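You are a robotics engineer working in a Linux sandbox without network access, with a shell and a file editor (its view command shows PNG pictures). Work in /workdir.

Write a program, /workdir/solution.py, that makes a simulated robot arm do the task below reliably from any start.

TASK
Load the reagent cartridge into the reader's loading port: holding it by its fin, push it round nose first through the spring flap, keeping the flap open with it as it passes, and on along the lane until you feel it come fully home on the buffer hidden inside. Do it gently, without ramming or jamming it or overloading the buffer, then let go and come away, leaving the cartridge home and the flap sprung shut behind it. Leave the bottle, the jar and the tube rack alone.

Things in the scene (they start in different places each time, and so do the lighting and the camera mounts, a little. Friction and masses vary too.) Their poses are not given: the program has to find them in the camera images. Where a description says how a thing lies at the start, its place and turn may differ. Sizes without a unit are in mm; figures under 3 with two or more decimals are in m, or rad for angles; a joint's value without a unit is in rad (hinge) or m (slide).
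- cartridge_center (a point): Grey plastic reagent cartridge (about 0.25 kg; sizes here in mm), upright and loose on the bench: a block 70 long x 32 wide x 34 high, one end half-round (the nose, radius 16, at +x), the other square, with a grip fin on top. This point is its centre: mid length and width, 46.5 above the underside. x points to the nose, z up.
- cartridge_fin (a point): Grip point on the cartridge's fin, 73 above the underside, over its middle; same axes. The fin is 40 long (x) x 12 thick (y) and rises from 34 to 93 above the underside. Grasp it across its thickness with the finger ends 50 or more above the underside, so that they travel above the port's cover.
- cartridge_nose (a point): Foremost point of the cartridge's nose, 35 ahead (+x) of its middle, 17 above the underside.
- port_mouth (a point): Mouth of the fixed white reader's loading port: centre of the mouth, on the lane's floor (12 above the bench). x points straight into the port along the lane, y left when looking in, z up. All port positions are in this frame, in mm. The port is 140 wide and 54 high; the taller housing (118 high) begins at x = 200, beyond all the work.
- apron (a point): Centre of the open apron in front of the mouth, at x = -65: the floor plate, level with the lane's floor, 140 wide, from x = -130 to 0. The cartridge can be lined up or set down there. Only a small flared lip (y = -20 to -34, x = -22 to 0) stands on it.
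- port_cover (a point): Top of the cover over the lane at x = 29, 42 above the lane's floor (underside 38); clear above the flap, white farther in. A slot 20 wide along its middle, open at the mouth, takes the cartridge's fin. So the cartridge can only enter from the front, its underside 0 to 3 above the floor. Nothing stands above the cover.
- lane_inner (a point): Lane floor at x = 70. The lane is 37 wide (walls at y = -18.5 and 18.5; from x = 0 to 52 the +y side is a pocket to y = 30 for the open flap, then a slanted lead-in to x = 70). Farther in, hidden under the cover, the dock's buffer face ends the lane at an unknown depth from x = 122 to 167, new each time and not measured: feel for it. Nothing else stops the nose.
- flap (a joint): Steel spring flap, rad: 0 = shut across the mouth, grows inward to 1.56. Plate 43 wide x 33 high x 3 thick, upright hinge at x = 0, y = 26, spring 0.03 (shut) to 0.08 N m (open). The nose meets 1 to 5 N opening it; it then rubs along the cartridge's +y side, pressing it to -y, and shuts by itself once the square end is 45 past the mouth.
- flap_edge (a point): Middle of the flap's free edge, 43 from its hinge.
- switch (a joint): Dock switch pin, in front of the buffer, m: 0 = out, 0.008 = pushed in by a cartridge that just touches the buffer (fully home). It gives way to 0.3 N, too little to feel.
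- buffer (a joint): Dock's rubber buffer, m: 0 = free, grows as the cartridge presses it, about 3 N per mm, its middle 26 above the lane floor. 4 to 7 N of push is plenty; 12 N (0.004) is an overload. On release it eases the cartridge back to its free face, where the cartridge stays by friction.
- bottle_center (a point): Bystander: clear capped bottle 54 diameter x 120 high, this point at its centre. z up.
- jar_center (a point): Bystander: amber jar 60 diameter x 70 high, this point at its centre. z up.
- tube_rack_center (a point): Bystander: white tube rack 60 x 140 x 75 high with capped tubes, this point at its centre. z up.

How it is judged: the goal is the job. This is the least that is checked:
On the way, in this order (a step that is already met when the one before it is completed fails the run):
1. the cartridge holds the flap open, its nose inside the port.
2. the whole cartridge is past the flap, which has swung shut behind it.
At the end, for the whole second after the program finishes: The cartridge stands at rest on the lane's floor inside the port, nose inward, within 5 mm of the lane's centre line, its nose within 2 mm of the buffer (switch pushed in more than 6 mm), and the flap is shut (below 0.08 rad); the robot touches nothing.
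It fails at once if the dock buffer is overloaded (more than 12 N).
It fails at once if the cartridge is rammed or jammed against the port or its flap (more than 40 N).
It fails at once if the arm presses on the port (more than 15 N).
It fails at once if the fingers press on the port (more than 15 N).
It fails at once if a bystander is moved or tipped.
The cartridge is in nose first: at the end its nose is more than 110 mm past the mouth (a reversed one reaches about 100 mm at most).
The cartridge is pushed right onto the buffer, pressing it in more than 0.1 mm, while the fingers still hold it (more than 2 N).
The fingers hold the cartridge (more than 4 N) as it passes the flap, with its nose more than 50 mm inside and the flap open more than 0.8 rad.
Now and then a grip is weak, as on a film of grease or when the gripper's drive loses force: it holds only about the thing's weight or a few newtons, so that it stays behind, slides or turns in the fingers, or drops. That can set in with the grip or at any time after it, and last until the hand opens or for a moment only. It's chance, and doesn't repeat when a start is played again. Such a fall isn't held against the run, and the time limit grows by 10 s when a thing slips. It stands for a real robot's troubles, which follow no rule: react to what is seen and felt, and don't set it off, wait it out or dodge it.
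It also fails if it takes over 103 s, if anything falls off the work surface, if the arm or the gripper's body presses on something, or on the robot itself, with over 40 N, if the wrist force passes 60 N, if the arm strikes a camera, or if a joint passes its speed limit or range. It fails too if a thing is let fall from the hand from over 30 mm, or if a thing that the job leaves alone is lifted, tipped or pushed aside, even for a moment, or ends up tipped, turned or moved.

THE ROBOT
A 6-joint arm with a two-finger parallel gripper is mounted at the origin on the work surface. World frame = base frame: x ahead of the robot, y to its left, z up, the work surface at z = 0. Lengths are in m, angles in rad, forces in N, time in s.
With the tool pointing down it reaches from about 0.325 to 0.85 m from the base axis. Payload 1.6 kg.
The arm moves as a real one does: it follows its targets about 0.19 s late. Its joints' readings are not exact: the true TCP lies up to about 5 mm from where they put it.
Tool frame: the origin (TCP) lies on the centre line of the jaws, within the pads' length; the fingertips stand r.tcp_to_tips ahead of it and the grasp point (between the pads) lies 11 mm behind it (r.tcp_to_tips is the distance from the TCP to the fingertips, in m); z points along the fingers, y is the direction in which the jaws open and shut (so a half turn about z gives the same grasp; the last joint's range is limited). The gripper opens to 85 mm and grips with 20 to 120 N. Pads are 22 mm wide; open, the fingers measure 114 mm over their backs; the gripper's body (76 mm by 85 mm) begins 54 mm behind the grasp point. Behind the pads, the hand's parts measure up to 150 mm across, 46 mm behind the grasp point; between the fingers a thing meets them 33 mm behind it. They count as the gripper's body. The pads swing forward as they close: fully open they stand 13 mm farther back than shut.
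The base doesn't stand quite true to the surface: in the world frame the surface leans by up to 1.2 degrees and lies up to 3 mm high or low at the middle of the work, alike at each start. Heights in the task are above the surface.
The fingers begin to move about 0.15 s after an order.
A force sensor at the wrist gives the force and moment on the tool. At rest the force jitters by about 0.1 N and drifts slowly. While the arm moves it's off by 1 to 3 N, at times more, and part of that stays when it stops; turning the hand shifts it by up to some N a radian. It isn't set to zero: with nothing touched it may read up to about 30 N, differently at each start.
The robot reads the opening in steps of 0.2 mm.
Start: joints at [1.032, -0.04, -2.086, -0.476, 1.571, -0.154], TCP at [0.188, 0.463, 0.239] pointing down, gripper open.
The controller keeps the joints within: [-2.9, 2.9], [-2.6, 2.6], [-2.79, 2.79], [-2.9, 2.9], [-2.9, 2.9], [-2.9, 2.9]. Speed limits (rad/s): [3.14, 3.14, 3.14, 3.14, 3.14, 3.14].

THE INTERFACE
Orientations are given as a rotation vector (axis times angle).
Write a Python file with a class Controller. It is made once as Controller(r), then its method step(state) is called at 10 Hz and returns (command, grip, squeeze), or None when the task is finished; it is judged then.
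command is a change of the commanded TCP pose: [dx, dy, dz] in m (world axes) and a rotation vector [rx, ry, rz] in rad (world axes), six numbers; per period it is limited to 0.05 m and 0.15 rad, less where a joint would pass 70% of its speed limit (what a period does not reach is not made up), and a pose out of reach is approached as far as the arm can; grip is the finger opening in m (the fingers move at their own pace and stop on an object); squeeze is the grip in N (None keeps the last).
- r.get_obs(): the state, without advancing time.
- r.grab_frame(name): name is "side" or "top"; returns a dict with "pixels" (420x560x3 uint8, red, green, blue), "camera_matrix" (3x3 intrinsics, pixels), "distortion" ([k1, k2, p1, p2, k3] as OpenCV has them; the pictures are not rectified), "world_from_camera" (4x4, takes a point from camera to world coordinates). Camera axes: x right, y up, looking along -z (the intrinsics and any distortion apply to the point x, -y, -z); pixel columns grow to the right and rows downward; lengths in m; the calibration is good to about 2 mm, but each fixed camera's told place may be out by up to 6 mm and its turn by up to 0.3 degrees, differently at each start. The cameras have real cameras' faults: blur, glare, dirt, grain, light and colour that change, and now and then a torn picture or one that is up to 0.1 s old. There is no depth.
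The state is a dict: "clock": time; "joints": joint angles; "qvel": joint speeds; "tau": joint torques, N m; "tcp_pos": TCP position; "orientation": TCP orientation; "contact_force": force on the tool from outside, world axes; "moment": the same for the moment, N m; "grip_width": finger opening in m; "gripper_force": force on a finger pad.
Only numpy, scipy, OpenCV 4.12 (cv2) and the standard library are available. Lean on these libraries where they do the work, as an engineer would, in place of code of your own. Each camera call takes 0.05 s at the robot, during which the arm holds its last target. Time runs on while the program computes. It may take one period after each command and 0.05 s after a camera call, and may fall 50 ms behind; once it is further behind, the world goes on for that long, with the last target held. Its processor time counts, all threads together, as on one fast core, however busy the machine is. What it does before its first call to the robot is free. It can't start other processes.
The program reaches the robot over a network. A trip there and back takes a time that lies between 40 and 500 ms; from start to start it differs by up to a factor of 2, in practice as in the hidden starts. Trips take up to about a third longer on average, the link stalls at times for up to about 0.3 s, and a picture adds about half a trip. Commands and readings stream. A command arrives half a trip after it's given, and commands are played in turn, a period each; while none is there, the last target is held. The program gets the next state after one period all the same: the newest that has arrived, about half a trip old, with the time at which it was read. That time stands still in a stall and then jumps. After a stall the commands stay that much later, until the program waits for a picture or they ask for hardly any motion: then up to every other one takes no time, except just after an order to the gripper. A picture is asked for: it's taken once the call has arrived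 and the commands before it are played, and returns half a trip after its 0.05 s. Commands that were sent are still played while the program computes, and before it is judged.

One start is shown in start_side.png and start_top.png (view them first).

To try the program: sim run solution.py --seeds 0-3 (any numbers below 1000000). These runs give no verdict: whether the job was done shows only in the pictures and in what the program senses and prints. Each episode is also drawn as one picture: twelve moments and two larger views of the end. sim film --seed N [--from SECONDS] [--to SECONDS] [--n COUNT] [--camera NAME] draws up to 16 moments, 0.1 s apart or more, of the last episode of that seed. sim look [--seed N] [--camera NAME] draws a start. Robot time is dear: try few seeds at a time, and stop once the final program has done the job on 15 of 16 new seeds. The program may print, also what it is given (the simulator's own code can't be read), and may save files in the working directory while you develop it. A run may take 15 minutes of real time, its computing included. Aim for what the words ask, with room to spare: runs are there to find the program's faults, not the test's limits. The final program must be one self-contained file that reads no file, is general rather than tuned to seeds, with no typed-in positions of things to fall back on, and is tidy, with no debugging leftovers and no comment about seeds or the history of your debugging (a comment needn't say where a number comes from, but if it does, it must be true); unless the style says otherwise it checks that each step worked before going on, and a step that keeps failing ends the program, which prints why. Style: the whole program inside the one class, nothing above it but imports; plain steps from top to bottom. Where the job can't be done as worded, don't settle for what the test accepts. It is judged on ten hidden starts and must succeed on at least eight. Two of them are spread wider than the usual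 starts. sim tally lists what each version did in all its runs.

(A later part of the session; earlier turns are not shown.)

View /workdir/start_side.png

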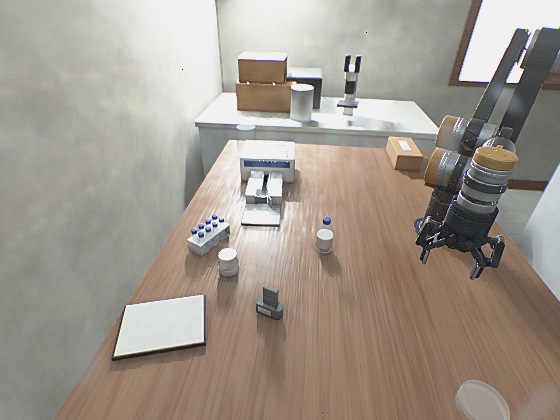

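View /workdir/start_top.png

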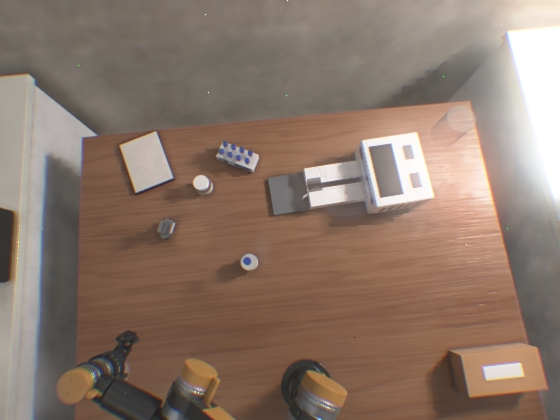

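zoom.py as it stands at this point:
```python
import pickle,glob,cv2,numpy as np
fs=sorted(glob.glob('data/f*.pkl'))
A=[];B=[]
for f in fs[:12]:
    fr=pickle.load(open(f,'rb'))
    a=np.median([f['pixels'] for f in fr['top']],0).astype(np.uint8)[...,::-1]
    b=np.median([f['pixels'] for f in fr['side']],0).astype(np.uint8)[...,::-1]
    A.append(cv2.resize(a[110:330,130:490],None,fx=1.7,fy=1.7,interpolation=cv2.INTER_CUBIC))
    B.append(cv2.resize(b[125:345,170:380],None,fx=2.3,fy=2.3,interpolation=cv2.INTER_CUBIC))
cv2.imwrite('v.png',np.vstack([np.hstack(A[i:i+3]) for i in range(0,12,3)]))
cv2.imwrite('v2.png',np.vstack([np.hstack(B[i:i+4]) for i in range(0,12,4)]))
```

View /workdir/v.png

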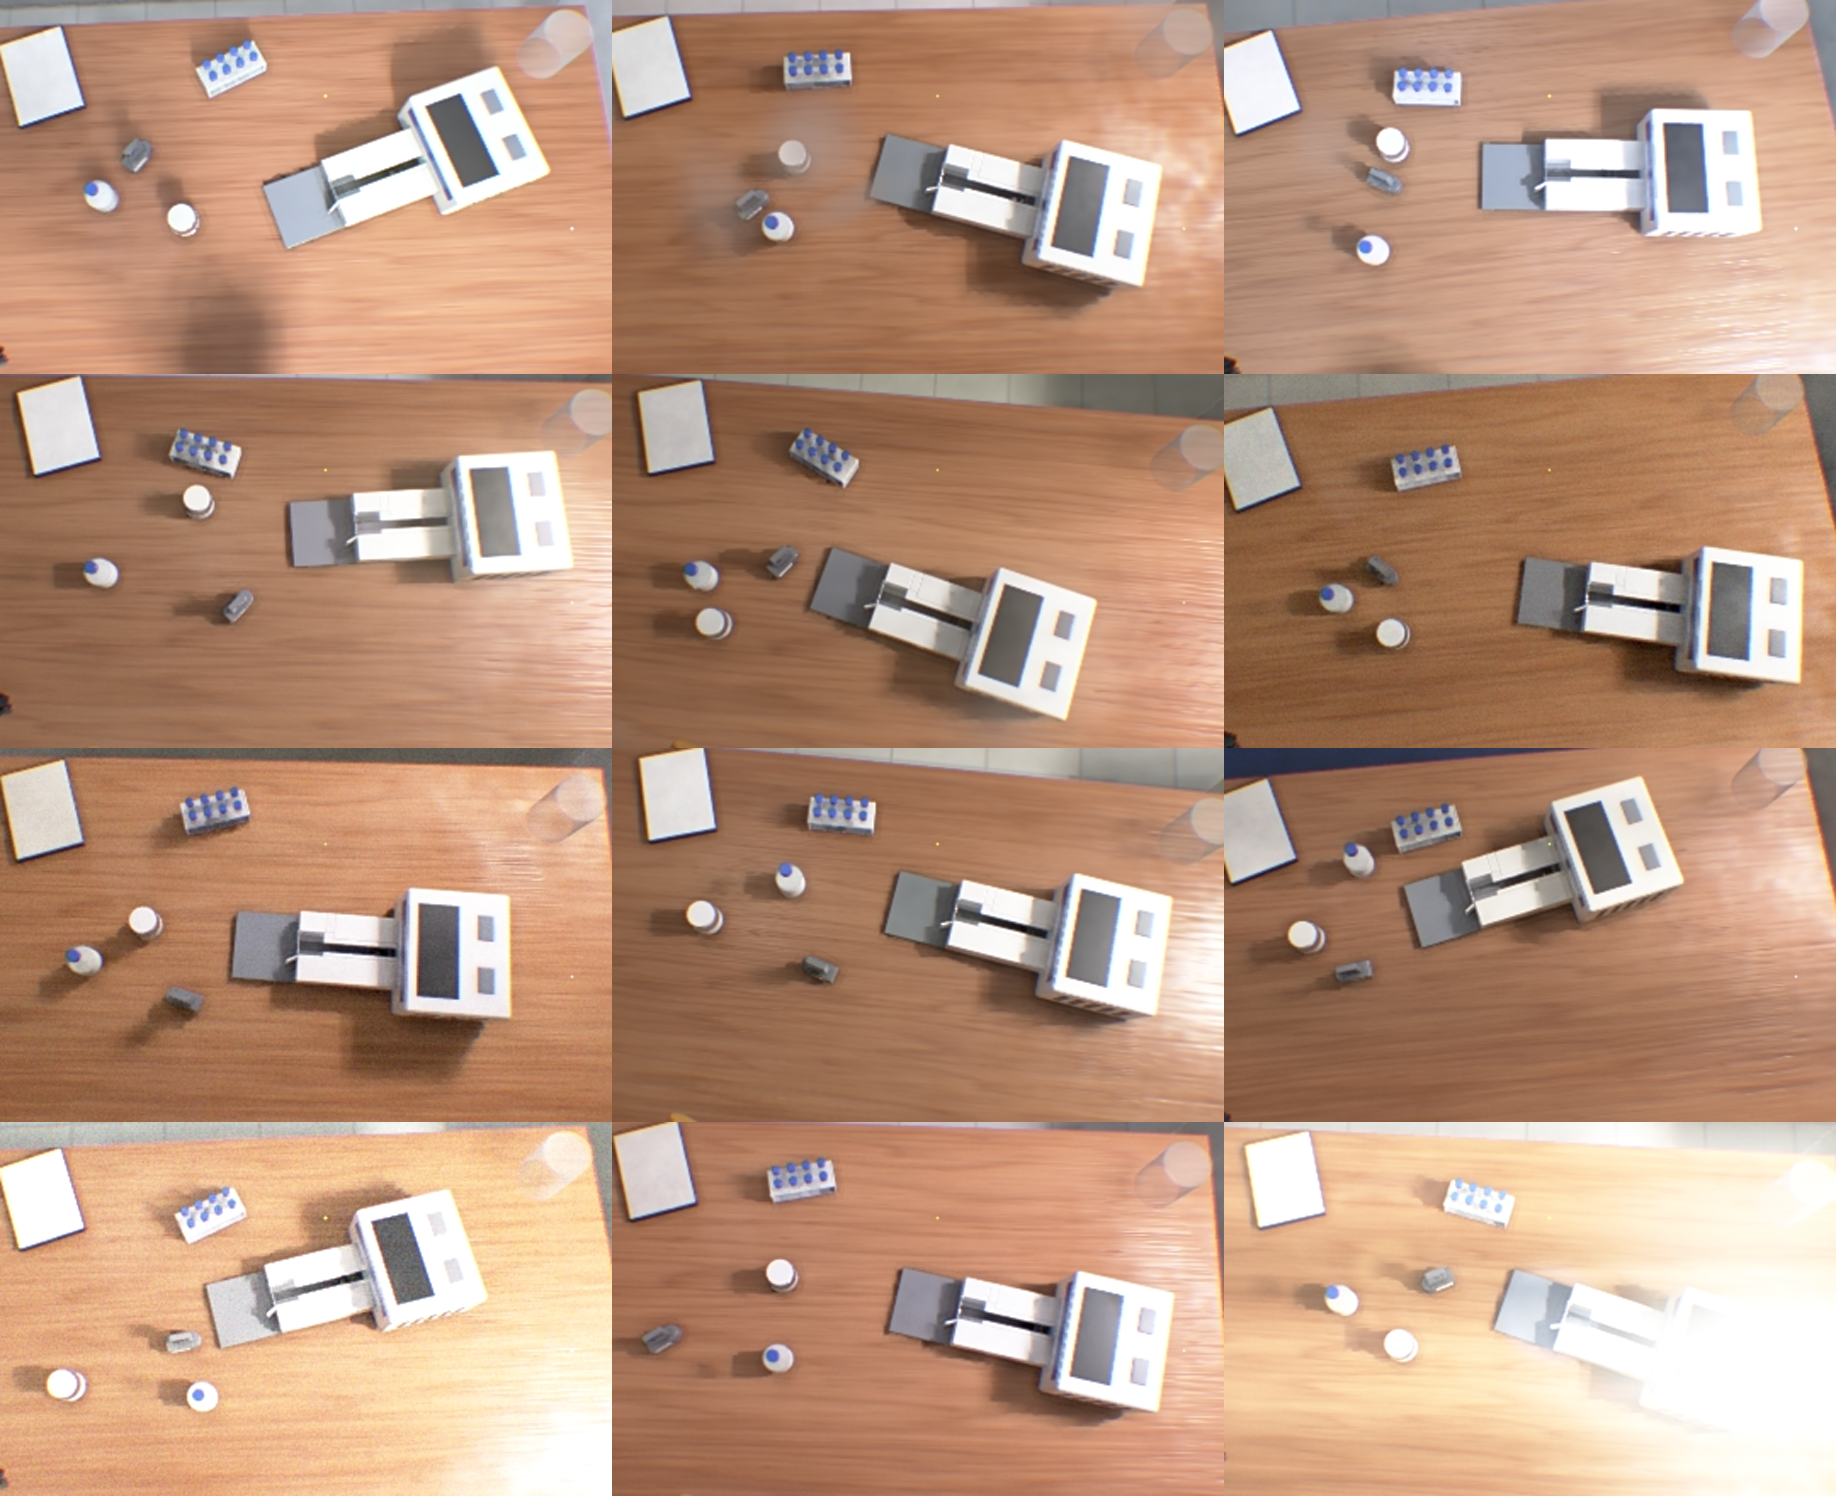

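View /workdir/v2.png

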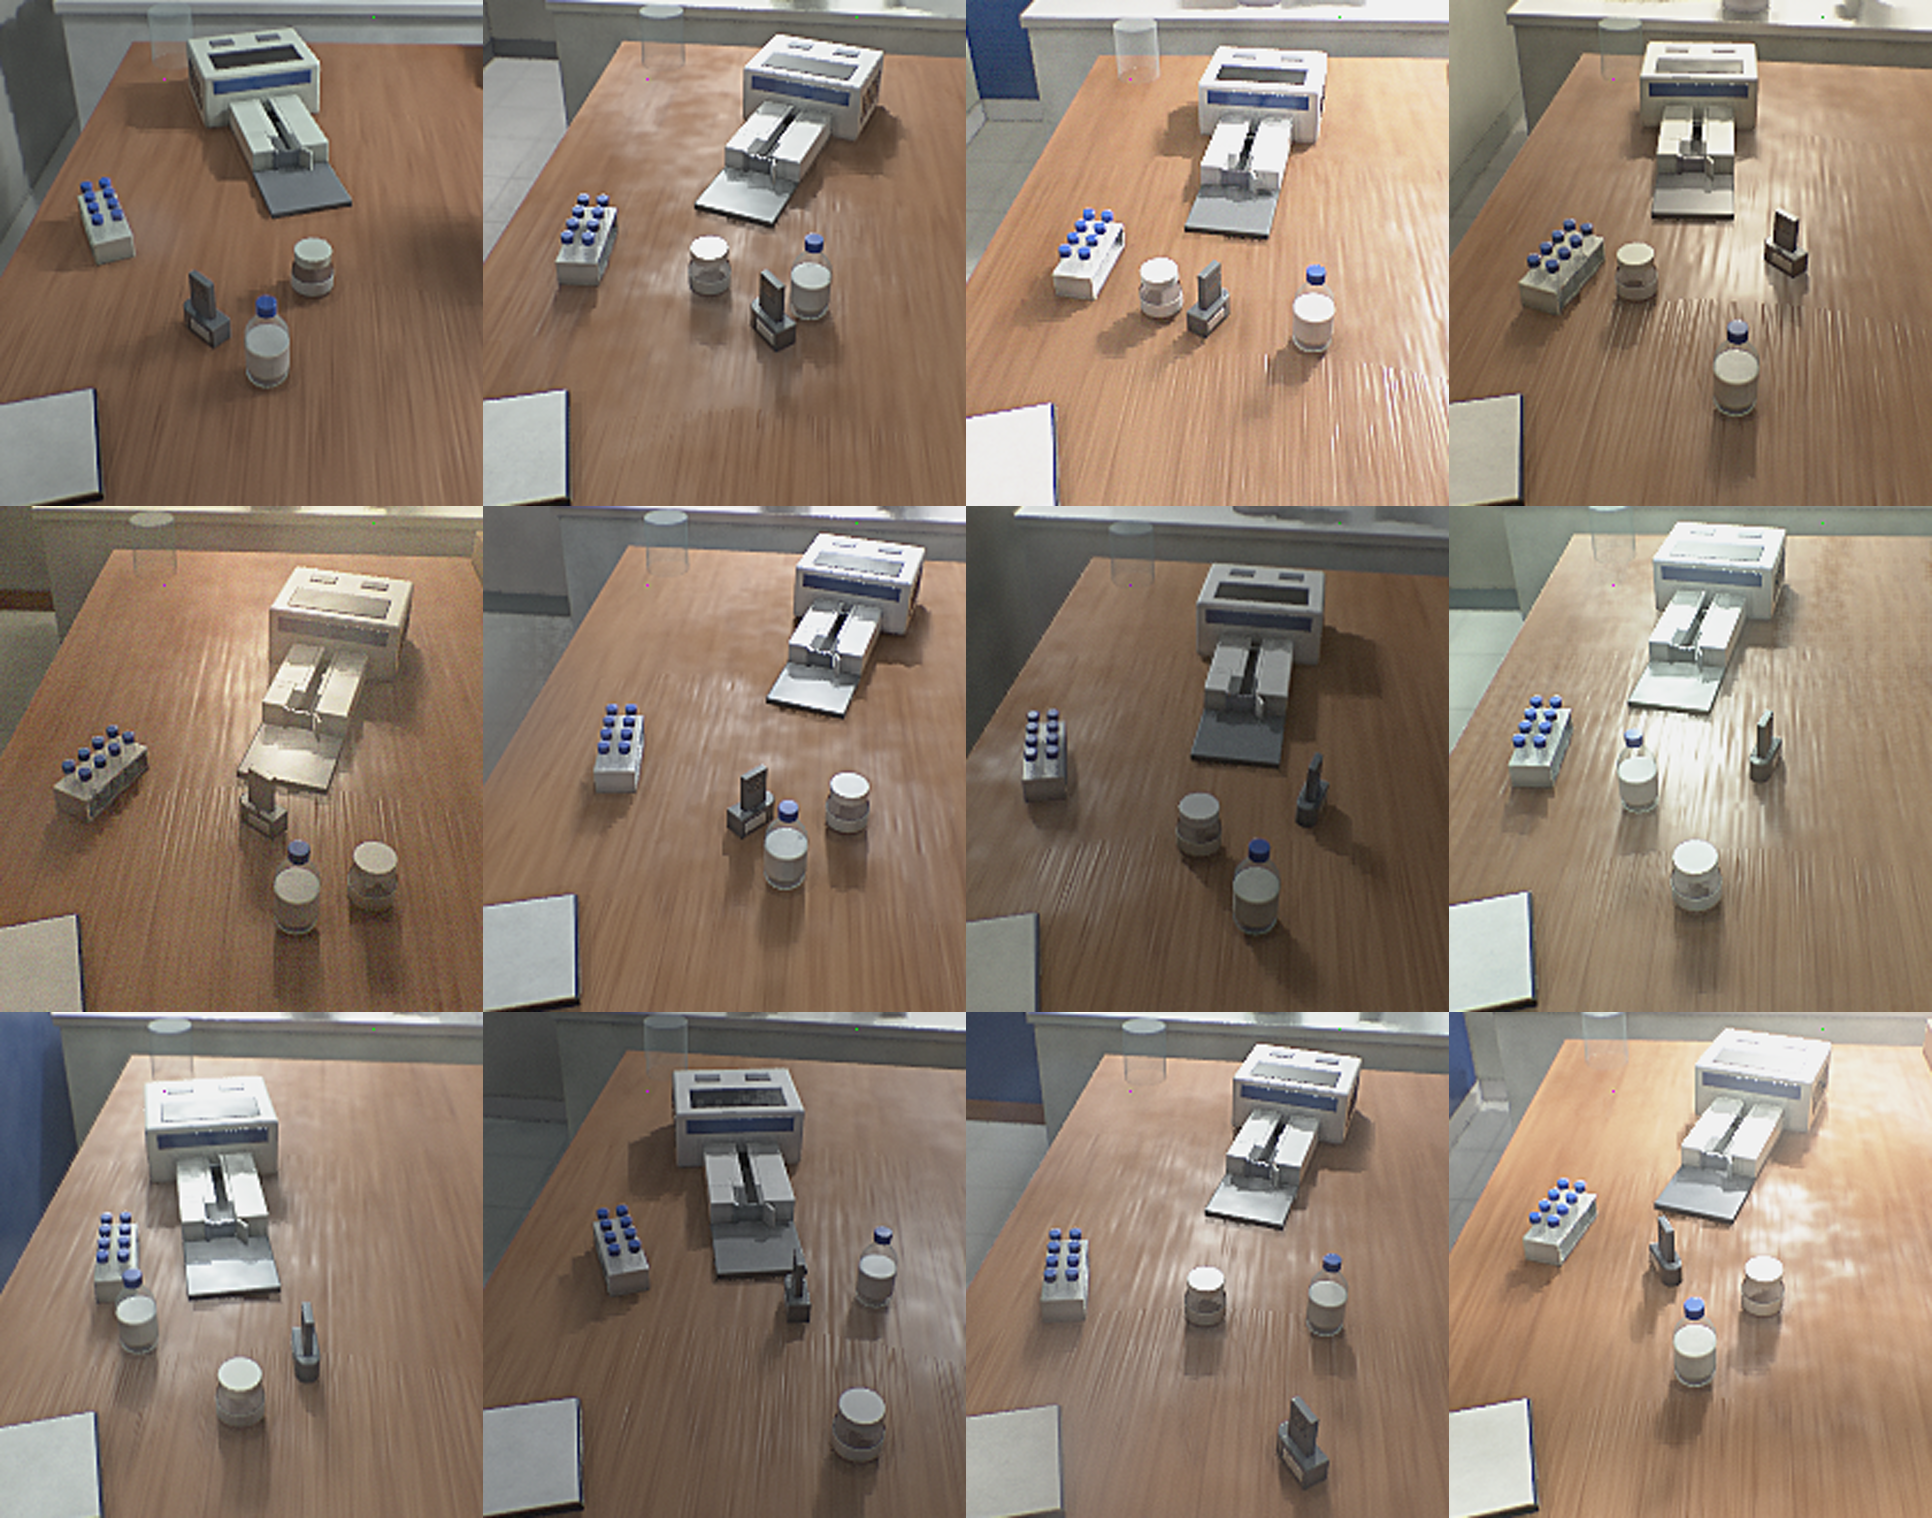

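```bash
cd /workdir; cat > util.py <<'E'
import pickle,glob,cv2,numpy as np
def load(i):
    fr=pickle.load(open(sorted(glob.glob('data/f*.pkl'))[i],'rb'))
    return fr
def med(frs):
    f=dict(frs[0]); f['pixels']=np.median([x['pixels'] for x in frs],0).astype(np.float32); return f
def proj(f,P):
    T=np.linalg.inv(f['world_from_camera']); c=(P.reshape(-1,3)@T[:3,:3].T+T[:3,3])*[1,-1,-1]
    return cv2.projectPoints(c,np.zeros(3),np.zeros(3),f['camera_matrix'],f['distortion'])[0].reshape(P.shape[:-1]+(2,))
E
python3 -c "
from util import *
f=med(load(0)['top'])
X,Y=np.meshgrid(np.arange(.95,.15,-.001),np.arange(.65,-.65,-.001),indexing='ij')
uv=proj(f,np.dstack([X,Y,X*0])).astype(np.float32)
o=cv2.remap(f['pixels'],uv,None,cv2.INTER_CUBIC).clip(0,255).astype(np.uint8)[...,::-1].copy()
for x in np.arange(.2,.95,.1):
  for y in np.arange(-.6,.65,.1):
    p=(int((.65-y)*1000),int((.95-x)*1000)); cv2.circle(o,p,2,(0,255,0),-1); cv2.putText(o,'%.1f,%.1f'%(x,y),p,0,.35,(0,0,0))
cv2.imwrite('v.png',o)
"
```

View /workdir/v.png

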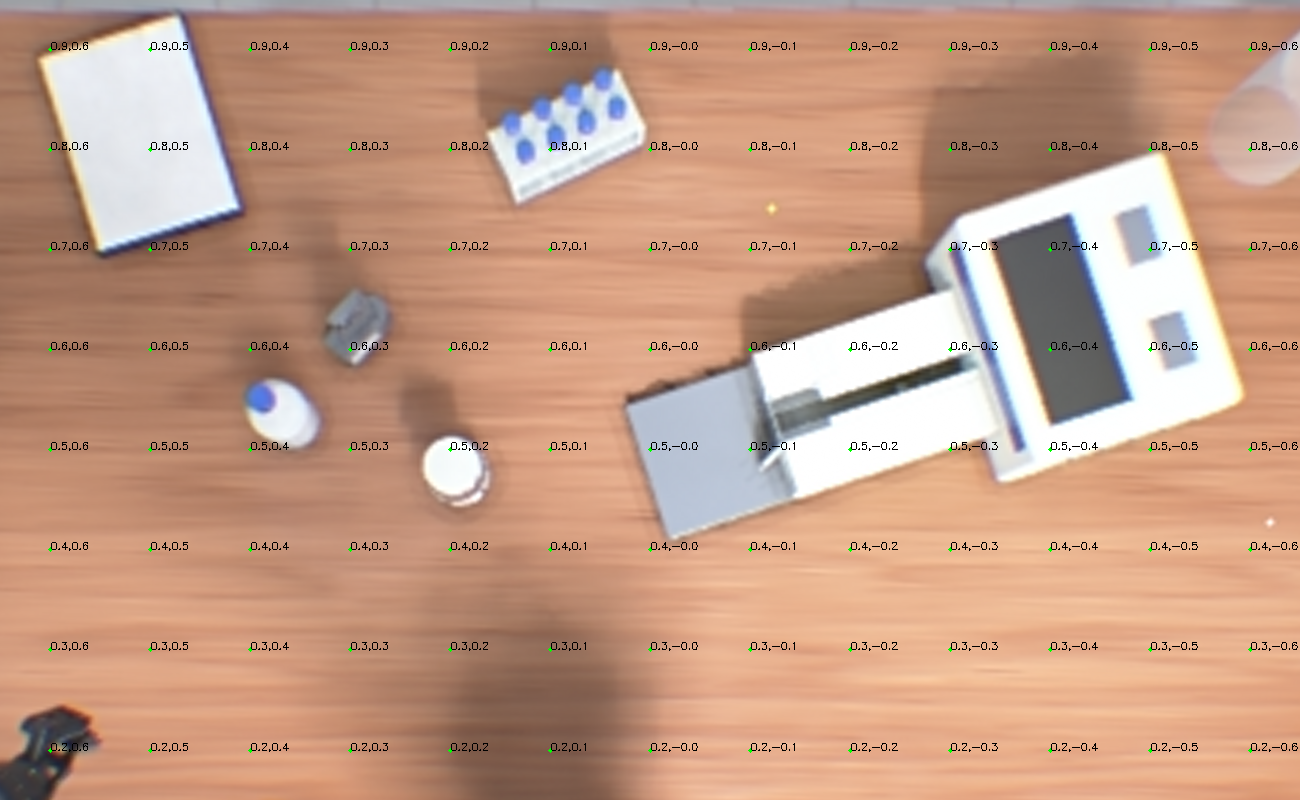

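```bash
cd /workdir; cat > touch.py <<'E'
import numpy as np, pickle
from scipy.spatial.transform import Rotation as R
class Controller:
    def __init__(s,r):
        s.r=r; s.st=r.get_obs(); s.p=s.st['tcp_pos'].copy(); s.R=R.from_rotvec(s.st['orientation']); s.g=s.run(); s.log=[]
    def go(s,p,Rt=None,v=.25):
        Rt=Rt or s.R; p=np.array(p,float); p0=s.p.copy(); rv=(Rt*s.R.inv()).as_rotvec()
        n=int(max(np.linalg.norm(p-p0)/v*15,np.linalg.norm(rv)/1.*15,2))+1
        w=np.diff((1-np.cos(np.linspace(0,np.pi,n+1)))/2)
        for a in w:
            s.p=s.p+a*(p-p0); yield np.r_[a*(p-p0),a*rv]
        s.R=Rt
    def wait(s,n):
        for i in range(n): yield np.zeros(6)
    def run(s):
        for x,y in [(.36,.33),(.62,.48),(.63,.13),(.72,-.08),(.35,-.25),(.35,.02)]:
            yield from s.go([x,y,.17],R.from_euler('xz',[np.pi,np.pi/2]))
            yield from s.go([x,y,.021])
            yield from s.wait(9)
            f0=s.st['contact_force'].copy(); print('err',(s.st['tcp_pos']-s.p)*1e3, (R.from_rotvec(s.st['orientation'])*s.R.inv()).as_rotvec())
            while s.st['contact_force'][2]-f0[2]<2.5 and s.p[2]>-.01:
                s.p[2]-=.0003; yield np.array([0,0,-.0003,0,0,0])
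            yield from s.wait(8)
            print(x,y,s.p[2],s.st['tcp_pos'],s.st['contact_force']-f0)
            yield from s.go([x,y,.17])
        pickle.dump(s.log,open('touch.pkl','wb'))
    def step(s,st):
        s.st=st; s.log.append((dict(st),s.p.copy()))
        c=next(s.g,None)
        return None if c is None else (c,0.,40)
E
sim run touch.py --seeds 0; cat > plt.py <<'E'
import pickle,numpy as np
np.set_printoptions(precision=2,suppress=True,linewidth=150)
L=pickle.load(open('touch.pkl','rb'))
for st,p in L[:125]: print('%.2f'%st['clock'],p*1e3,st['tcp_pos']*1e3,st['contact_force'],st['moment'],st['grip_width'],st['gripper_force'])
E
python3 plt.py; python3 -c "import matplotlib"
```

```text
seed 0: stopped at 11.84 s: the force at the wrist passed 60 N (11.84 s)
  peaks (forces smoothed over 0.04 s; joint_speed as a share of its limit): {'wrist_N': 60.07, 'joint_speed': 0.28}
  printed:
    err [0.36965948 0.52265682 2.3326064 ] [ 0.00424068  0.00026304 -0.00043816]
seed 0 drawn, picture: /workdir/pics/film_15_0.png
1 run
Traceback (most recent call last):
  File "/workdir/plt.py", line 3, in <module>
    L=pickle.load(open('touch.pkl','rb'))
                  ~~~~^^^^^^^^^^^^^^^^^^
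FileNotFoundError: [Errno 2] No such file or directory: 'touch.pkl'
Traceback (most recent call last):
  File "<string>", line 1, in <module>
    import matplotlib
ModuleNotFoundError: No module named 'matplotlib'
```

```bash
cd /workdir; sed -i "s/s.st=st; s.log.append((dict(st),s.p.copy()))/s.st=st; s.log.append((dict(st),s.p.copy())); pickle.dump(s.log[-1],s.fh); s.fh.flush()/; s/s.log=\[\]/s.log=[]; s.fh=open('touch.pkl','wb')/; /pickle.dump(s.log,open/d; s/.0003/.00015/g; s/\[x,y,.021\]/[x,y,.017]/; s/<2.5 and/<1.5 and/" touch.py; sed -i 's/in \[(.36,.33),.*\]:/in [(.36,.33)]:/' touch.py; sim run touch.py --seeds 0; cat > plt.py <<'E'
import pickle,numpy as np
np.set_printoptions(precision=2,suppress=True,linewidth=150)
L=[];fh=open('touch.pkl','rb')
try:
    while 1: L.append(pickle.load(fh))
except EOFError: pass
for st,p in L[:190]: print('%.2f'%st['clock'],p*1e3,st['tcp_pos']*1e3,st['contact_force'],st['moment'],'%.4f %.1f'%(st['grip_width'],st['gripper_force']))
E
python3 plt.py
```

```text
seed 0: ran (19.52 s)
  peaks (forces smoothed over 0.04 s; joint_speed as a share of its limit): {'wrist_N': 32.25, 'joint_speed': 0.28}
  printed:
    err [0.3036927  0.55823912 2.45701552] [ 0.00418633  0.00034714 -0.00030237]
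    0.36 0.33 -0.002050000000000047 [3.60229755e-01 3.30729798e-01 3.06749205e-04] [-15.37841901 -12.71994495  24.52356917]
seed 0 drawn, picture: /workdir/pics/film_16_0.png
1 run
0.00 [187.64 462.84 237.93] [187.64 462.84 237.93] [ 2.4   4.61 -7.73] [ 0.11 -0.14 -0.05] 0.0854 0.0
0.00 [189.8  461.18 237.08] [187.64 462.84 237.93] [ 2.4   4.61 -7.73] [ 0.11 -0.14 -0.05] 0.0854 0.0
0.00 [196.17 456.26 234.57] [187.64 462.84 237.93] [ 2.4   4.61 -7.73] [ 0.11 -0.14 -0.05] 0.0854 0.0
0.03 [206.44 448.35 230.52] [187.63 462.84 237.91] [ 2.46  4.55 -7.68] [ 0.11 -0.14 -0.04] 0.0854 0.0
0.14 [220.09 437.83 225.14] [187.63 462.86 237.94] [ 2.58  4.72 -7.71] [ 0.1  -0.14 -0.04] 0.0854 0.0
0.23 [236.43 425.24 218.7 ] [187.63 462.85 237.92] [ 2.38  4.6  -7.8 ] [ 0.11 -0.13 -0.05] 0.0854 0.0
0.32 [254.64 411.2  211.52] [187.63 462.85 237.92] [ 2.36  4.51 -7.71] [ 0.1  -0.15 -0.05] 0.0854 0.0
0.42 [273.82 396.42 203.97] [187.71 462.84 237.94] [ 2.05  4.52 -7.97] [ 0.1  -0.13 -0.05] 0.0854 0.0
0.53 [293.   381.64 196.41] [190.15 462.15 238.18] [ 1.86  5.4  -7.94] [ 0.14 -0.12 -0.06] 0.0720 0.0
0.63 [311.21 367.6  189.23] [196.2  457.4  235.79] [ 1.9   5.19 -8.03] [ 0.12 -0.13 -0.04] 0.0578 0.0
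0.75 [327.55 355.01 182.79] [207.09 449.18 231.63] [ 1.12  4.52 -7.  ] [ 0.12 -0.1  -0.06] 0.0401 0.0
0.85 [341.2  344.49 177.41] [220.04 439.47 226.61] [ 2.06  4.22 -7.49] [ 0.13 -0.12 -0.06] 0.0242 0.0
0.92 [351.47 336.58 173.36] [230.25 431.74 222.77] [ 1.89  4.66 -8.57] [ 0.12 -0.13 -0.05] 0.0136 0.0
1.01 [357.84 331.67 170.85] [245.95 419.98 217.56] [ 2.49  5.12 -7.86] [ 0.12 -0.12 -0.05] 0.0006 0.0
1.14 [360. 330. 170.] [270.58 401.25 208.21] [ 2.29  5.18 -7.64] [ 0.12 -0.13 -0.06] 0.0000 0.0
1.25 [360.   330.   166.26] [291.03 385.53 200.24] [ 1.82  4.8  -7.79] [ 0.12 -0.13 -0.06] 0.0000 0.0
1.32 [360.   330.   155.39] [305.18 374.48 194.91] [ 1.47  4.83 -8.07] [ 0.12 -0.13 -0.05] 0.0000 0.0
1.42 [360.   330.   138.47] [320.92 362.07 188.85] [ 1.93  4.6  -8.45] [ 0.11 -0.15 -0.05] 0.0000 0.0
1.52 [360.   330.   117.14] [335.33 350.68 183.13] [ 2.49  5.07 -8.01] [ 0.11 -0.15 -0.06] 0.0000 0.0
1.65 [360.  330.   93.5] [349.77 339.15 177.35] [ 2.54  4.91 -7.4 ] [ 0.11 -0.16 -0.05] 0.0000 0.0
1.72 [360.   330.    69.86] [354.57 335.28 175.4 ] [ 2.62  4.97 -7.95] [ 0.11 -0.15 -0.05] 0.0000 0.0
1.81 [360.   330.    48.53] [358.4  332.34 173.27] [ 2.2   4.69 -7.82] [ 0.12 -0.15 -0.06] 0.0000 0.0
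1.95 [360.   330.    31.61] [360.24 331.04 166.32] [ 2.6   4.67 -7.3 ] [ 0.13 -0.13 -0.04] 0.0000 0.0
2.05 [360.   330.    20.74] [360.65 330.93 155.63] [ 2.52  4.59 -7.21] [ 0.12 -0.13 -0.05] 0.0000 0.0
2.11 [360. 330.  17.] [360.88 330.97 146.97] [ 1.89  4.82 -7.07] [ 0.13 -0.13 -0.04] 0.0000 0.0
2.23 [360. 330.  17.] [360.96 330.94 125.7 ] [ 1.88  5.04 -7.11] [ 0.14 -0.14 -0.05] 0.0000 0.0
2.33 [360. 330.  17.] [361.26 331.11 105.92] [ 2.29  5.66 -7.39] [ 0.13 -0.14 -0.05] 0.0000 0.0
2.45 [360. 330.  17.] [361.27 331.1   80.21] [ 1.86  5.28 -8.02] [ 0.13 -0.13 -0.05] 0.0000 0.0
2.51 [360. 330.  17.] [361.14 330.99  67.62] [ 1.34  4.24 -8.55] [ 0.13 -0.13 -0.05] 0.0000 0.0
2.63 [360. 330.  17.] [360.77 330.73  44.13] [ 1.81  4.63 -8.14] [ 0.13 -0.14 -0.04] 0.0000 0.0
2.72 [360. 330.  17.] [360.47 330.5   32.51] [ 2.14  5.47 -8.94] [ 0.13 -0.14 -0.05] 0.0000 0.0
2.83 [360. 330.  17.] [360.21 330.4   23.18] [ 2.07  4.87 -8.13] [ 0.13 -0.13 -0.06] 0.0000 0.0
2.93 [360. 330.  17.] [360.27 330.48  20.22] [ 2.15  4.75 -7.95] [ 0.13 -0.14 -0.05] 0.0000 0.0
3.00 [360. 330.  17.] [360.3  330.56  19.46] [ 1.98  4.28 -7.78] [ 0.13 -0.14 -0.05] 0.0000 0.0
3.12 [360.   330.    16.85] [360.32 330.58  18.87] [ 2.25  4.54 -7.88] [ 0.13 -0.15 -0.05] 0.0000 0.0
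3.24 [360.  330.   16.7] [360.23 330.56  18.62] [ 1.96  4.75 -7.81] [ 0.14 -0.14 -0.05] 0.0000 0.0
3.29 [360.   330.    16.55] [360.2  330.53  18.55] [ 1.93  4.74 -7.83] [ 0.14 -0.15 -0.04] 0.0000 0.0
3.45 [360.  330.   16.4] [360.14 330.53  18.44] [ 2.07  4.7  -7.82] [ 0.13 -0.14 -0.06] 0.0000 0.0
3.52 [360.   330.    16.25] [360.13 330.53  18.41] [ 1.91  4.68 -7.82] [ 0.13 -0.13 -0.04] 0.0000 0.0
3.65 [360.  330.   16.1] [360.12 330.52  18.39] [ 1.99  4.77 -7.68] [ 0.14 -0.14 -0.04] 0.0000 0.0
3.74 [360.   330.    15.95] [360.1  330.51  18.35] [ 1.86  4.54 -7.74] [ 0.12 -0.14 -0.05] 0.0000 0.0
3.83 [360.  330.   15.8] [360.11 330.52  18.29] [ 1.8   4.63 -7.76] [ 0.13 -0.14 -0.05] 0.0000 0.0
3.94 [360.   330.    15.65] [360.1  330.5   18.12] [ 1.94  4.8  -7.95] [ 0.13 -0.13 -0.05] 0.0000 0.0
4.05 [360.  330.   15.5] [360.09 330.51  17.97] [ 1.99  4.63 -7.88] [ 0.14 -0.14 -0.05] 0.0000 0.0
4.12 [360.   330.    15.35] [360.07 330.49  17.85] [ 1.94  4.67 -7.67] [ 0.14 -0.13 -0.04] 0.0000 0.0
4.23 [360.  330.   15.2] [360.08 330.51  17.71] [ 2.11  4.64 -7.76] [ 0.14 -0.14 -0.05] 0.0000 0.0
4.34 [360.   330.    15.05] [360.06 330.48  17.52] [ 2.    4.69 -7.77] [ 0.13 -0.13 -0.05] 0.0000 0.0
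4.41 [360.  330.   14.9] [360.07 330.48  17.42] [ 2.13  4.87 -7.65] [ 0.13 -0.14 -0.05] 0.0000 0.0
4.55 [360.   330.    14.75] [360.05 330.47  17.19] [ 2.09  4.86 -7.63] [ 0.14 -0.14 -0.05] 0.0000 0.0
4.63 [360.  330.   14.6] [360.06 330.46  17.08] [ 2.07  4.86 -7.7 ] [ 0.14 -0.14 -0.05] 0.0000 0.0
4.75 [360.   330.    14.45] [360.05 330.46  16.9 ] [ 2.    4.49 -7.48] [ 0.14 -0.13 -0.05] 0.0000 0.0
4.85 [360.  330.   14.3] [360.02 330.46  16.74] [ 2.02  4.48 -7.83] [ 0.13 -0.13 -0.05] 0.0000 0.0
4.94 [360.   330.    14.15] [360.   330.43  16.58] [ 2.09  4.71 -7.6 ] [ 0.13 -0.13 -0.05] 0.0000 0.0
5.04 [360. 330.  14.] [360.   330.44  16.43] [ 1.77  4.41 -7.77] [ 0.13 -0.14 -0.04] 0.0000 0.0
5.12 [360.   330.    13.85] [359.99 330.42  16.3 ] [ 1.87  4.67 -7.71] [ 0.13 -0.13 -0.05] 0.0000 0.0
5.24 [360.  330.   13.7] [360.   330.43  16.13] [ 1.87  4.61 -7.67] [ 0.12 -0.13 -0.04] 0.0000 0.0
5.35 [360.   330.    13.55] [359.97 330.42  15.95] [ 2.09  4.91 -7.38] [ 0.13 -0.14 -0.06] 0.0000 0.0
5.44 [360.  330.   13.4] [359.95 330.4   15.79] [ 1.7   4.77 -7.5 ] [ 0.13 -0.12 -0.04] 0.0000 0.0
5.55 [360.   330.    13.25] [359.91 330.42  15.63] [ 2.    4.58 -7.41] [ 0.13 -0.14 -0.05] 0.0000 0.0
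5.65 [360.  330.   13.1] [359.89 330.47  15.49] [ 1.78  4.76 -7.55] [ 0.13 -0.13 -0.05] 0.0000 0.0
5.71 [360.   330.    12.95] [359.86 330.46  15.39] [ 2.05  4.55 -7.62] [ 0.13 -0.14 -0.05] 0.0000 0.0
5.85 [360.  330.   12.8] [359.83 330.48  15.16] [ 1.99  4.6  -7.75] [ 0.13 -0.14 -0.05] 0.0000 0.0
5.95 [360.   330.    12.65] [359.82 330.5   15.02] [ 2.13  4.61 -7.73] [ 0.13 -0.14 -0.05] 0.0000 0.0
6.04 [360.  330.   12.5] [359.8  330.45  14.85] [ 2.08  4.59 -7.67] [ 0.13 -0.14 -0.05] 0.0000 0.0
6.12 [360.   330.    12.35] [359.79 330.49  14.75] [ 1.98  4.7  -7.7 ] [ 0.13 -0.14 -0.05] 0.0000 0.0
6.23 [360.  330.   12.2] [359.78 330.47  14.56] [ 1.9   4.67 -7.62] [ 0.12 -0.14 -0.04] 0.0000 0.0
6.31 [360.   330.    12.05] [359.84 330.48  14.49] [ 1.84  4.66 -7.88] [ 0.14 -0.14 -0.05] 0.0000 0.0
6.45 [360.  330.   11.9] [359.93 330.55  14.33] [ 1.94  4.76 -7.75] [ 0.12 -0.14 -0.05] 0.0000 0.0
6.54 [360.   330.    11.75] [359.97 330.58  14.22] [ 1.94  4.75 -7.66] [ 0.13 -0.14 -0.05] 0.0000 0.0
6.65 [360.  330.   11.6] [359.99 330.59  14.08] [ 1.97  4.65 -7.87] [ 0.13 -0.13 -0.05] 0.0000 0.0
6.74 [360.   330.    11.45] [360.01 330.61  13.94] [ 1.96  4.83 -7.69] [ 0.14 -0.14 -0.05] 0.0000 0.0
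6.85 [360.  330.   11.3] [360.01 330.63  13.8 ] [ 2.18  4.67 -7.57] [ 0.13 -0.14 -0.05] 0.0000 0.0
6.95 [360.   330.    11.15] [360.01 330.62  13.64] [ 1.88  4.83 -7.54] [ 0.13 -0.13 -0.06] 0.0000 0.0
7.03 [360. 330.  11.] [360.01 330.62  13.52] [ 2.08  4.46 -7.71] [ 0.14 -0.13 -0.05] 0.0000 0.0
7.13 [360.   330.    10.85] [360.02 330.59  13.36] [ 1.78  4.74 -7.76] [ 0.13 -0.14 -0.05] 0.0000 0.0
7.24 [360.  330.   10.7] [360.03 330.6   13.21] [ 2.12  4.85 -7.77] [ 0.13 -0.13 -0.06] 0.0000 0.0
7.35 [360.   330.    10.55] [360.02 330.61  13.04] [ 2.14  4.99 -7.51] [ 0.14 -0.15 -0.05] 0.0000 0.0
7.43 [360.  330.   10.4] [360.01 330.6   12.91] [ 2.01  4.73 -7.67] [ 0.13 -0.14 -0.05] 0.0000 0.0
7.52 [360.   330.    10.25] [360.02 330.6   12.78] [ 2.05  4.65 -7.74] [ 0.13 -0.13 -0.05] 0.0000 0.0
7.63 [360.  330.   10.1] [360.01 330.62  12.61] [ 2.05  4.66 -7.61] [ 0.13 -0.13 -0.05] 0.0000 0.0
7.73 [360.   330.     9.95] [360.01 330.6   12.45] [ 2.1   4.86 -7.59] [ 0.14 -0.13 -0.05] 0.0000 0.0
7.84 [360.  330.    9.8] [360.02 330.6   12.31] [ 2.16  4.74 -7.68] [ 0.15 -0.14 -0.05] 0.0000 0.0
7.95 [360.   330.     9.65] [360.03 330.61  12.14] [ 2.16  4.84 -7.73] [ 0.13 -0.14 -0.04] 0.0000 0.0
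8.05 [360.  330.    9.5] [360.04 330.62  12.  ] [ 2.15  4.97 -7.88] [ 0.13 -0.14 -0.06] 0.0000 0.0
8.12 [360.   330.     9.35] [360.03 330.59  11.87] [ 2.    4.78 -7.72] [ 0.14 -0.14 -0.06] 0.0000 0.0
8.24 [360.  330.    9.2] [360.01 330.62  11.71] [ 2.01  4.78 -7.52] [ 0.14 -0.13 -0.05] 0.0000 0.0
8.35 [360.   330.     9.05] [360.03 330.62  11.56] [ 1.91  4.59 -7.37] [ 0.14 -0.13 -0.05] 0.0000 0.0
8.45 [360.  330.    8.9] [360.01 330.62  11.39] [ 2.07  4.86 -7.41] [ 0.14 -0.14 -0.05] 0.0000 0.0
8.55 [360.   330.     8.75] [360.02 330.6   11.24] [ 1.89  4.72 -7.76] [ 0.14 -0.14 -0.05] 0.0000 0.0
8.63 [360.  330.    8.6] [360.02 330.61  11.12] [ 2.09  4.62 -7.92] [ 0.13 -0.14 -0.06] 0.0000 0.0
8.75 [360.   330.     8.45] [360.03 330.6   10.94] [ 1.97  4.69 -7.78] [ 0.13 -0.14 -0.06] 0.0000 0.0
8.84 [360.  330.    8.3] [360.02 330.61  10.81] [ 2.05  4.69 -7.61] [ 0.12 -0.14 -0.06] 0.0000 0.0
8.94 [360.   330.     8.15] [360.02 330.62  10.66] [ 2.15  4.62 -7.73] [ 0.13 -0.14 -0.05] 0.0000 0.0
8.99 [360. 330.   8.] [360.02 330.6   10.58] [ 1.96  4.7  -7.52] [ 0.13 -0.14 -0.04] 0.0000 0.0
9.10 [360.   330.     7.85] [360.01 330.59  10.4 ] [ 1.91  4.84 -7.64] [ 0.12 -0.14 -0.05] 0.0000 0.0
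9.23 [360.  330.    7.7] [360.02 330.6   10.21] [ 1.89  4.67 -7.68] [ 0.13 -0.13 -0.04] 0.0000 0.0
9.33 [360.   330.     7.55] [360.02 330.62  10.07] [ 2.    4.75 -7.67] [ 0.14 -0.13 -0.05] 0.0000 0.0
9.43 [360.  330.    7.4] [360.01 330.63   9.92] [ 2.11  4.53 -7.6 ] [ 0.14 -0.13 -0.05] 0.0000 0.0
9.55 [360.   330.     7.25] [360.03 330.61   9.76] [ 2.01  4.67 -7.61] [ 0.13 -0.14 -0.05] 0.0000 0.0
9.65 [360.  330.    7.1] [360.03 330.6    9.59] [ 1.96  4.42 -7.51] [ 0.13 -0.14 -0.06] 0.0000 0.0
9.75 [360.   330.     6.95] [360.03 330.62   9.45] [ 1.81  4.41 -7.64] [ 0.14 -0.14 -0.04] 0.0000 0.0
9.82 [360.  330.    6.8] [360.02 330.6    9.32] [ 2.1   4.48 -7.78] [ 0.14 -0.14 -0.04] 0.0000 0.0
9.95 [360.   330.     6.65] [360.05 330.62   9.16] [ 2.01  4.64 -7.48] [ 0.13 -0.15 -0.05] 0.0000 0.0
10.05 [360.  330.    6.5] [360.02 330.57   8.98] [ 1.89  4.53 -7.75] [ 0.13 -0.13 -0.05] 0.0000 0.0
10.12 [360.   330.     6.35] [360.03 330.59   8.89] [ 2.23  4.48 -7.56] [ 0.13 -0.13 -0.04] 0.0000 0.0
10.25 [360.  330.    6.2] [360.05 330.59   8.71] [ 1.75  4.59 -7.39] [ 0.14 -0.13 -0.05] 0.0000 0.0
10.32 [360.   330.     6.05] [360.04 330.6    8.6 ] [ 1.92  4.42 -7.67] [ 0.13 -0.15 -0.04] 0.0000 0.0
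10.44 [360.  330.    5.9] [360.05 330.59   8.41] [ 1.95  4.78 -7.43] [ 0.13 -0.13 -0.05] 0.0000 0.0
10.54 [360.   330.     5.75] [360.03 330.58   8.24] [ 2.11  4.66 -7.59] [ 0.13 -0.13 -0.05] 0.0000 0.0
10.62 [360.  330.    5.6] [360.02 330.6    8.13] [ 1.96  4.64 -7.48] [ 0.12 -0.14 -0.05] 0.0000 0.0
10.73 [360.   330.     5.45] [360.02 330.59   7.96] [ 1.96  4.57 -7.88] [ 0.14 -0.14 -0.04] 0.0000 0.0
10.84 [360.  330.    5.3] [360.03 330.58   7.81] [ 2.07  4.65 -7.63] [ 0.14 -0.13 -0.04] 0.0000 0.0
10.94 [360.   330.     5.15] [360.03 330.58   7.65] [ 2.08  4.54 -7.57] [ 0.13 -0.13 -0.05] 0.0000 0.0
11.02 [360. 330.   5.] [360.03 330.61   7.55] [ 2.05  4.61 -7.68] [ 0.14 -0.14 -0.05] 0.0000 0.0
11.15 [360.   330.     4.85] [360.03 330.59   7.34] [ 1.95  4.69 -7.85] [ 0.13 -0.13 -0.04] 0.0000 0.0
11.25 [360.  330.    4.7] [360.02 330.59   7.18] [ 1.98  4.59 -7.71] [ 0.13 -0.13 -0.05] 0.0000 0.0
11.32 [360.   330.     4.55] [360.02 330.57   7.07] [ 1.75  4.52 -7.8 ] [ 0.13 -0.14 -0.04] 0.0000 0.0
11.44 [360.  330.    4.4] [360.03 330.58   6.9 ] [ 1.92  4.55 -7.81] [ 0.13 -0.14 -0.04] 0.0000 0.0
11.54 [360.   330.     4.25] [360.04 330.57   6.74] [ 1.92  4.61 -7.81] [ 0.13 -0.13 -0.04] 0.0000 0.0
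11.62 [360.  330.    4.1] [360.05 330.58   6.63] [ 1.81  4.65 -7.46] [ 0.14 -0.12 -0.05] 0.0000 0.0
11.75 [360.   330.     3.95] [360.04 330.59   6.45] [ 2.03  4.45 -7.62] [ 0.13 -0.14 -0.05] 0.0000 0.0
11.85 [360.  330.    3.8] [360.04 330.58   6.29] [ 1.85  4.59 -7.58] [ 0.13 -0.14 -0.05] 0.0000 0.0
11.94 [360.   330.     3.65] [360.02 330.58   6.16] [ 2.04  4.91 -7.68] [ 0.13 -0.14 -0.06] 0.0000 0.0
12.03 [360.  330.    3.5] [360.03 330.59   6.01] [ 2.08  4.51 -7.77] [ 0.13 -0.14 -0.05] 0.0000 0.0
12.12 [360.   330.     3.35] [360.03 330.59   5.88] [ 2.19  4.71 -7.78] [ 0.13 -0.13 -0.04] 0.0000 0.0
12.25 [360.  330.    3.2] [360.05 330.58   5.69] [ 2.12  4.79 -7.69] [ 0.14 -0.14 -0.06] 0.0000 0.0
12.32 [360.   330.     3.05] [360.03 330.59   5.57] [ 1.93  4.8  -7.72] [ 0.14 -0.14 -0.05] 0.0000 0.0
12.45 [360.  330.    2.9] [360.02 330.59   5.38] [ 1.87  4.65 -7.58] [ 0.14 -0.14 -0.03] 0.0000 0.0
12.55 [360.   330.     2.75] [360.04 330.59   5.26] [ 2.02  4.7  -7.55] [ 0.13 -0.13 -0.05] 0.0000 0.0
12.59 [360.  330.    2.6] [360.04 330.58   5.18] [ 1.84  4.86 -7.77] [ 0.13 -0.13 -0.04] 0.0000 0.0
12.73 [360.   330.     2.45] [360.04 330.58   4.98] [ 1.82  4.76 -7.72] [ 0.14 -0.14 -0.06] 0.0000 0.0
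12.84 [360.  330.    2.3] [360.05 330.58   4.81] [ 2.06  4.72 -7.54] [ 0.14 -0.14 -0.06] 0.0000 0.0
12.95 [360.   330.     2.15] [360.03 330.59   4.63] [ 1.88  4.71 -7.73] [ 0.13 -0.14 -0.05] 0.0000 0.0
13.04 [360. 330.   2.] [360.03 330.59   4.51] [ 2.07  4.76 -7.44] [ 0.13 -0.14 -0.05] 0.0000 0.0
13.12 [360.   330.     1.85] [360.05 330.6    4.4 ] [ 2.12  4.68 -7.66] [ 0.14 -0.14 -0.04] 0.0000 0.0
13.20 [360.  330.    1.7] [360.05 330.58   4.27] [ 2.13  4.78 -7.5 ] [ 0.12 -0.14 -0.04] 0.0000 0.0
13.35 [360.   330.     1.55] [360.05 330.58   4.05] [ 2.06  4.65 -7.5 ] [ 0.13 -0.14 -0.05] 0.0000 0.0
13.43 [360.  330.    1.4] [360.02 330.58   3.9 ] [ 1.76  4.8  -7.49] [ 0.14 -0.14 -0.05] 0.0000 0.0
13.54 [360.   330.     1.25] [360.02 330.57   3.73] [ 1.8   4.63 -7.58] [ 0.13 -0.13 -0.04] 0.0000 0.0
13.63 [360.  330.    1.1] [360.04 330.59   3.62] [ 1.95  4.74 -7.56] [ 0.13 -0.13 -0.05] 0.0000 0.0
13.75 [360.   330.     0.95] [360.02 330.58   3.43] [ 1.75  4.68 -7.59] [ 0.14 -0.13 -0.05] 0.0000 0.0
13.83 [360.  330.    0.8] [360.05 330.59   3.33] [ 1.75  4.63 -7.69] [ 0.13 -0.14 -0.04] 0.0000 0.0
13.91 [360.   330.     0.65] [360.03 330.59   3.2 ] [ 1.95  4.69 -7.42] [ 0.14 -0.14 -0.04] 0.0000 0.0
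14.05 [360.  330.    0.5] [360.05 330.6    3.  ] [ 1.73  4.84 -7.66] [ 0.14 -0.13 -0.05] 0.0000 0.0
14.12 [360.   330.     0.35] [360.02 330.59   2.88] [ 2.11  4.47 -7.51] [ 0.13 -0.14 -0.05] 0.0000 0.0
14.24 [360.  330.    0.2] [360.02 330.58   2.7 ] [ 2.02  4.78 -7.51] [ 0.14 -0.14 -0.05] 0.0000 0.0
14.35 [360.   330.     0.05] [360.05 330.59   2.56] [ 1.94  4.61 -7.51] [ 0.13 -0.13 -0.05] 0.0000 0.0
14.43 [360.  330.   -0.1] [360.03 330.58   2.43] [ 1.96  4.68 -7.76] [ 0.13 -0.13 -0.05] 0.0000 0.0
14.55 [360.   330.    -0.25] [360.05 330.59   2.25] [ 1.86  4.71 -7.56] [ 0.13 -0.12 -0.05] 0.0000 0.0
14.63 [360.  330.   -0.4] [360.03 330.58   2.1 ] [ 1.89  4.43 -7.69] [ 0.13 -0.13 -0.05] 0.0000 0.0
14.75 [360.   330.    -0.55] [360.02 330.59   1.93] [ 1.81  4.55 -7.61] [ 0.13 -0.14 -0.05] 0.0000 0.0
14.84 [360.  330.   -0.7] [360.06 330.59   1.81] [ 1.87  4.53 -7.71] [ 0.14 -0.13 -0.05] 0.0000 0.0
14.92 [360.   330.    -0.85] [360.06 330.58   1.7 ] [ 2.08  4.51 -7.75] [ 0.13 -0.14 -0.06] 0.0000 0.0
15.03 [360. 330.  -1.] [360.03 330.58   1.52] [ 1.86  4.56 -7.63] [ 0.14 -0.14 -0.04] 0.0000 0.0
15.15 [360.   330.    -1.15] [360.04 330.6    1.36] [ 1.62  4.69 -7.72] [ 0.14 -0.13 -0.05] 0.0000 0.0
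15.25 [360.  330.   -1.3] [360.04 330.57   1.19] [ 1.95  4.75 -7.46] [ 0.13 -0.14 -0.05] 0.0000 0.0
15.34 [360.   330.    -1.45] [360.06 330.59   1.06] [ 1.78  4.65 -7.71] [ 0.13 -0.14 -0.05] 0.0000 0.0
15.41 [360.  330.   -1.6] [360.03 330.59   0.95] [ 2.    4.49 -7.44] [ 0.13 -0.13 -0.04] 0.0000 0.0
15.54 [360.   330.    -1.75] [360.06 330.57   0.76] [ 1.9   4.61 -7.58] [ 0.13 -0.13 -0.05] 0.0000 0.0
15.64 [360.  330.   -1.9] [360.02 330.58   0.59] [ 2.01  4.5  -7.67] [ 0.12 -0.14 -0.04] 0.0000 0.0
15.75 [360.   330.    -2.05] [360.09 330.6    0.53] [ 0.94  3.63 -5.57] [-0.05  0.1  -0.06] 0.0000 1.1
15.85 [360.   330.    -2.05] [360.11 330.63   0.48] [-0.89  2.49 -2.29] [-0.33  0.43 -0.05] -0.0000 2.6
15.95 [360.   330.    -2.05] [360.13 330.63   0.43] [-2.89  0.87  0.9 ] [-0.67  0.83 -0.06] -0.0000 4.2
16.05 [360.   330.    -2.05] [360.15 330.65   0.41] [-5.11 -1.09  3.88] [-1.03  1.21 -0.06] -0.0000 5.8
16.15 [360.   330.    -2.05] [360.17 330.67   0.36] [-7.12 -2.9   7.07] [-1.38  1.65 -0.05] -0.0000 7.4
16.23 [360.   330.    -2.05] [360.2  330.69   0.37] [-8.52 -4.28  9.57] [-1.68  1.93 -0.05] -0.0000 8.6
16.32 [360.   330.    -2.05] [360.21 330.69   0.33] [-10.46  -5.86  12.28] [-2.    2.27 -0.05] -0.0000 9.9
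16.40 [360.   330.    -2.05] [360.23 330.71   0.32] [-12.13  -7.56  14.78] [-2.28  2.61 -0.06] -0.0000 11.2
16.55 [360.   330.    -2.05] [360.23 330.73   0.31] [-13.39  -8.44  16.74] [-2.53  2.86 -0.05] -0.0000 12.1
16.64 [360.   330.     1.43] [360.24 330.72   0.3 ] [-13.54  -8.76  17.04] [-2.57  2.9  -0.06] -0.0000 12.2
16.73 [360.   330.    11.61] [360.25 330.72   0.3 ] [-13.5   -8.84  16.91] [-2.57  2.91 -0.05] -0.0000 12.3
16.85 [360.   330.    27.64] [360.24 330.72   0.31] [-13.68  -8.79  17.15] [-2.59  2.91 -0.05] -0.0000 12.3
16.95 [360.   330.    48.24] [360.25 330.72   0.3 ] [-13.54  -8.99  17.18] [-2.59  2.92 -0.06] -0.0000 12.3
17.04 [360.   330.    71.73] [360.24 330.71   0.3 ] [-13.86  -9.11  17.25] [-2.58  2.92 -0.05] -0.0000 12.3
17.15 [360.   330.    96.22] [360.23 330.72   0.3 ] [-13.84  -9.2   16.97] [-2.59  2.91 -0.05] -0.0000 12.3
17.24 [360.   330.   119.71] [360.26 330.7    0.33] [-12.31  -7.89  13.94] [-2.37  2.68 -0.06] -0.0000 10.6
17.32 [360.   330.   140.31] [360.05 330.52   0.93] [ 1.76  4.64 -8.4 ] [ 0.14 -0.12 -0.05] 0.0000 0.0
17.43 [360.   330.   156.34] [360.56 330.7    7.67] [ 2.17  4.2  -8.83] [ 0.08 -0.18 -0.05] 0.0000 0.0
17.54 [360.   330.   166.52] [361.01 331.04  22.35] [ 2.2   5.17 -8.77] [ 0.12 -0.15 -0.05] 0.0000 0.0
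17.63 [360. 330. 170.] [360.87 330.95  38.13] [ 2.34  5.63 -8.5 ] [ 0.14 -0.14 -0.05] 0.0000 0.0
```

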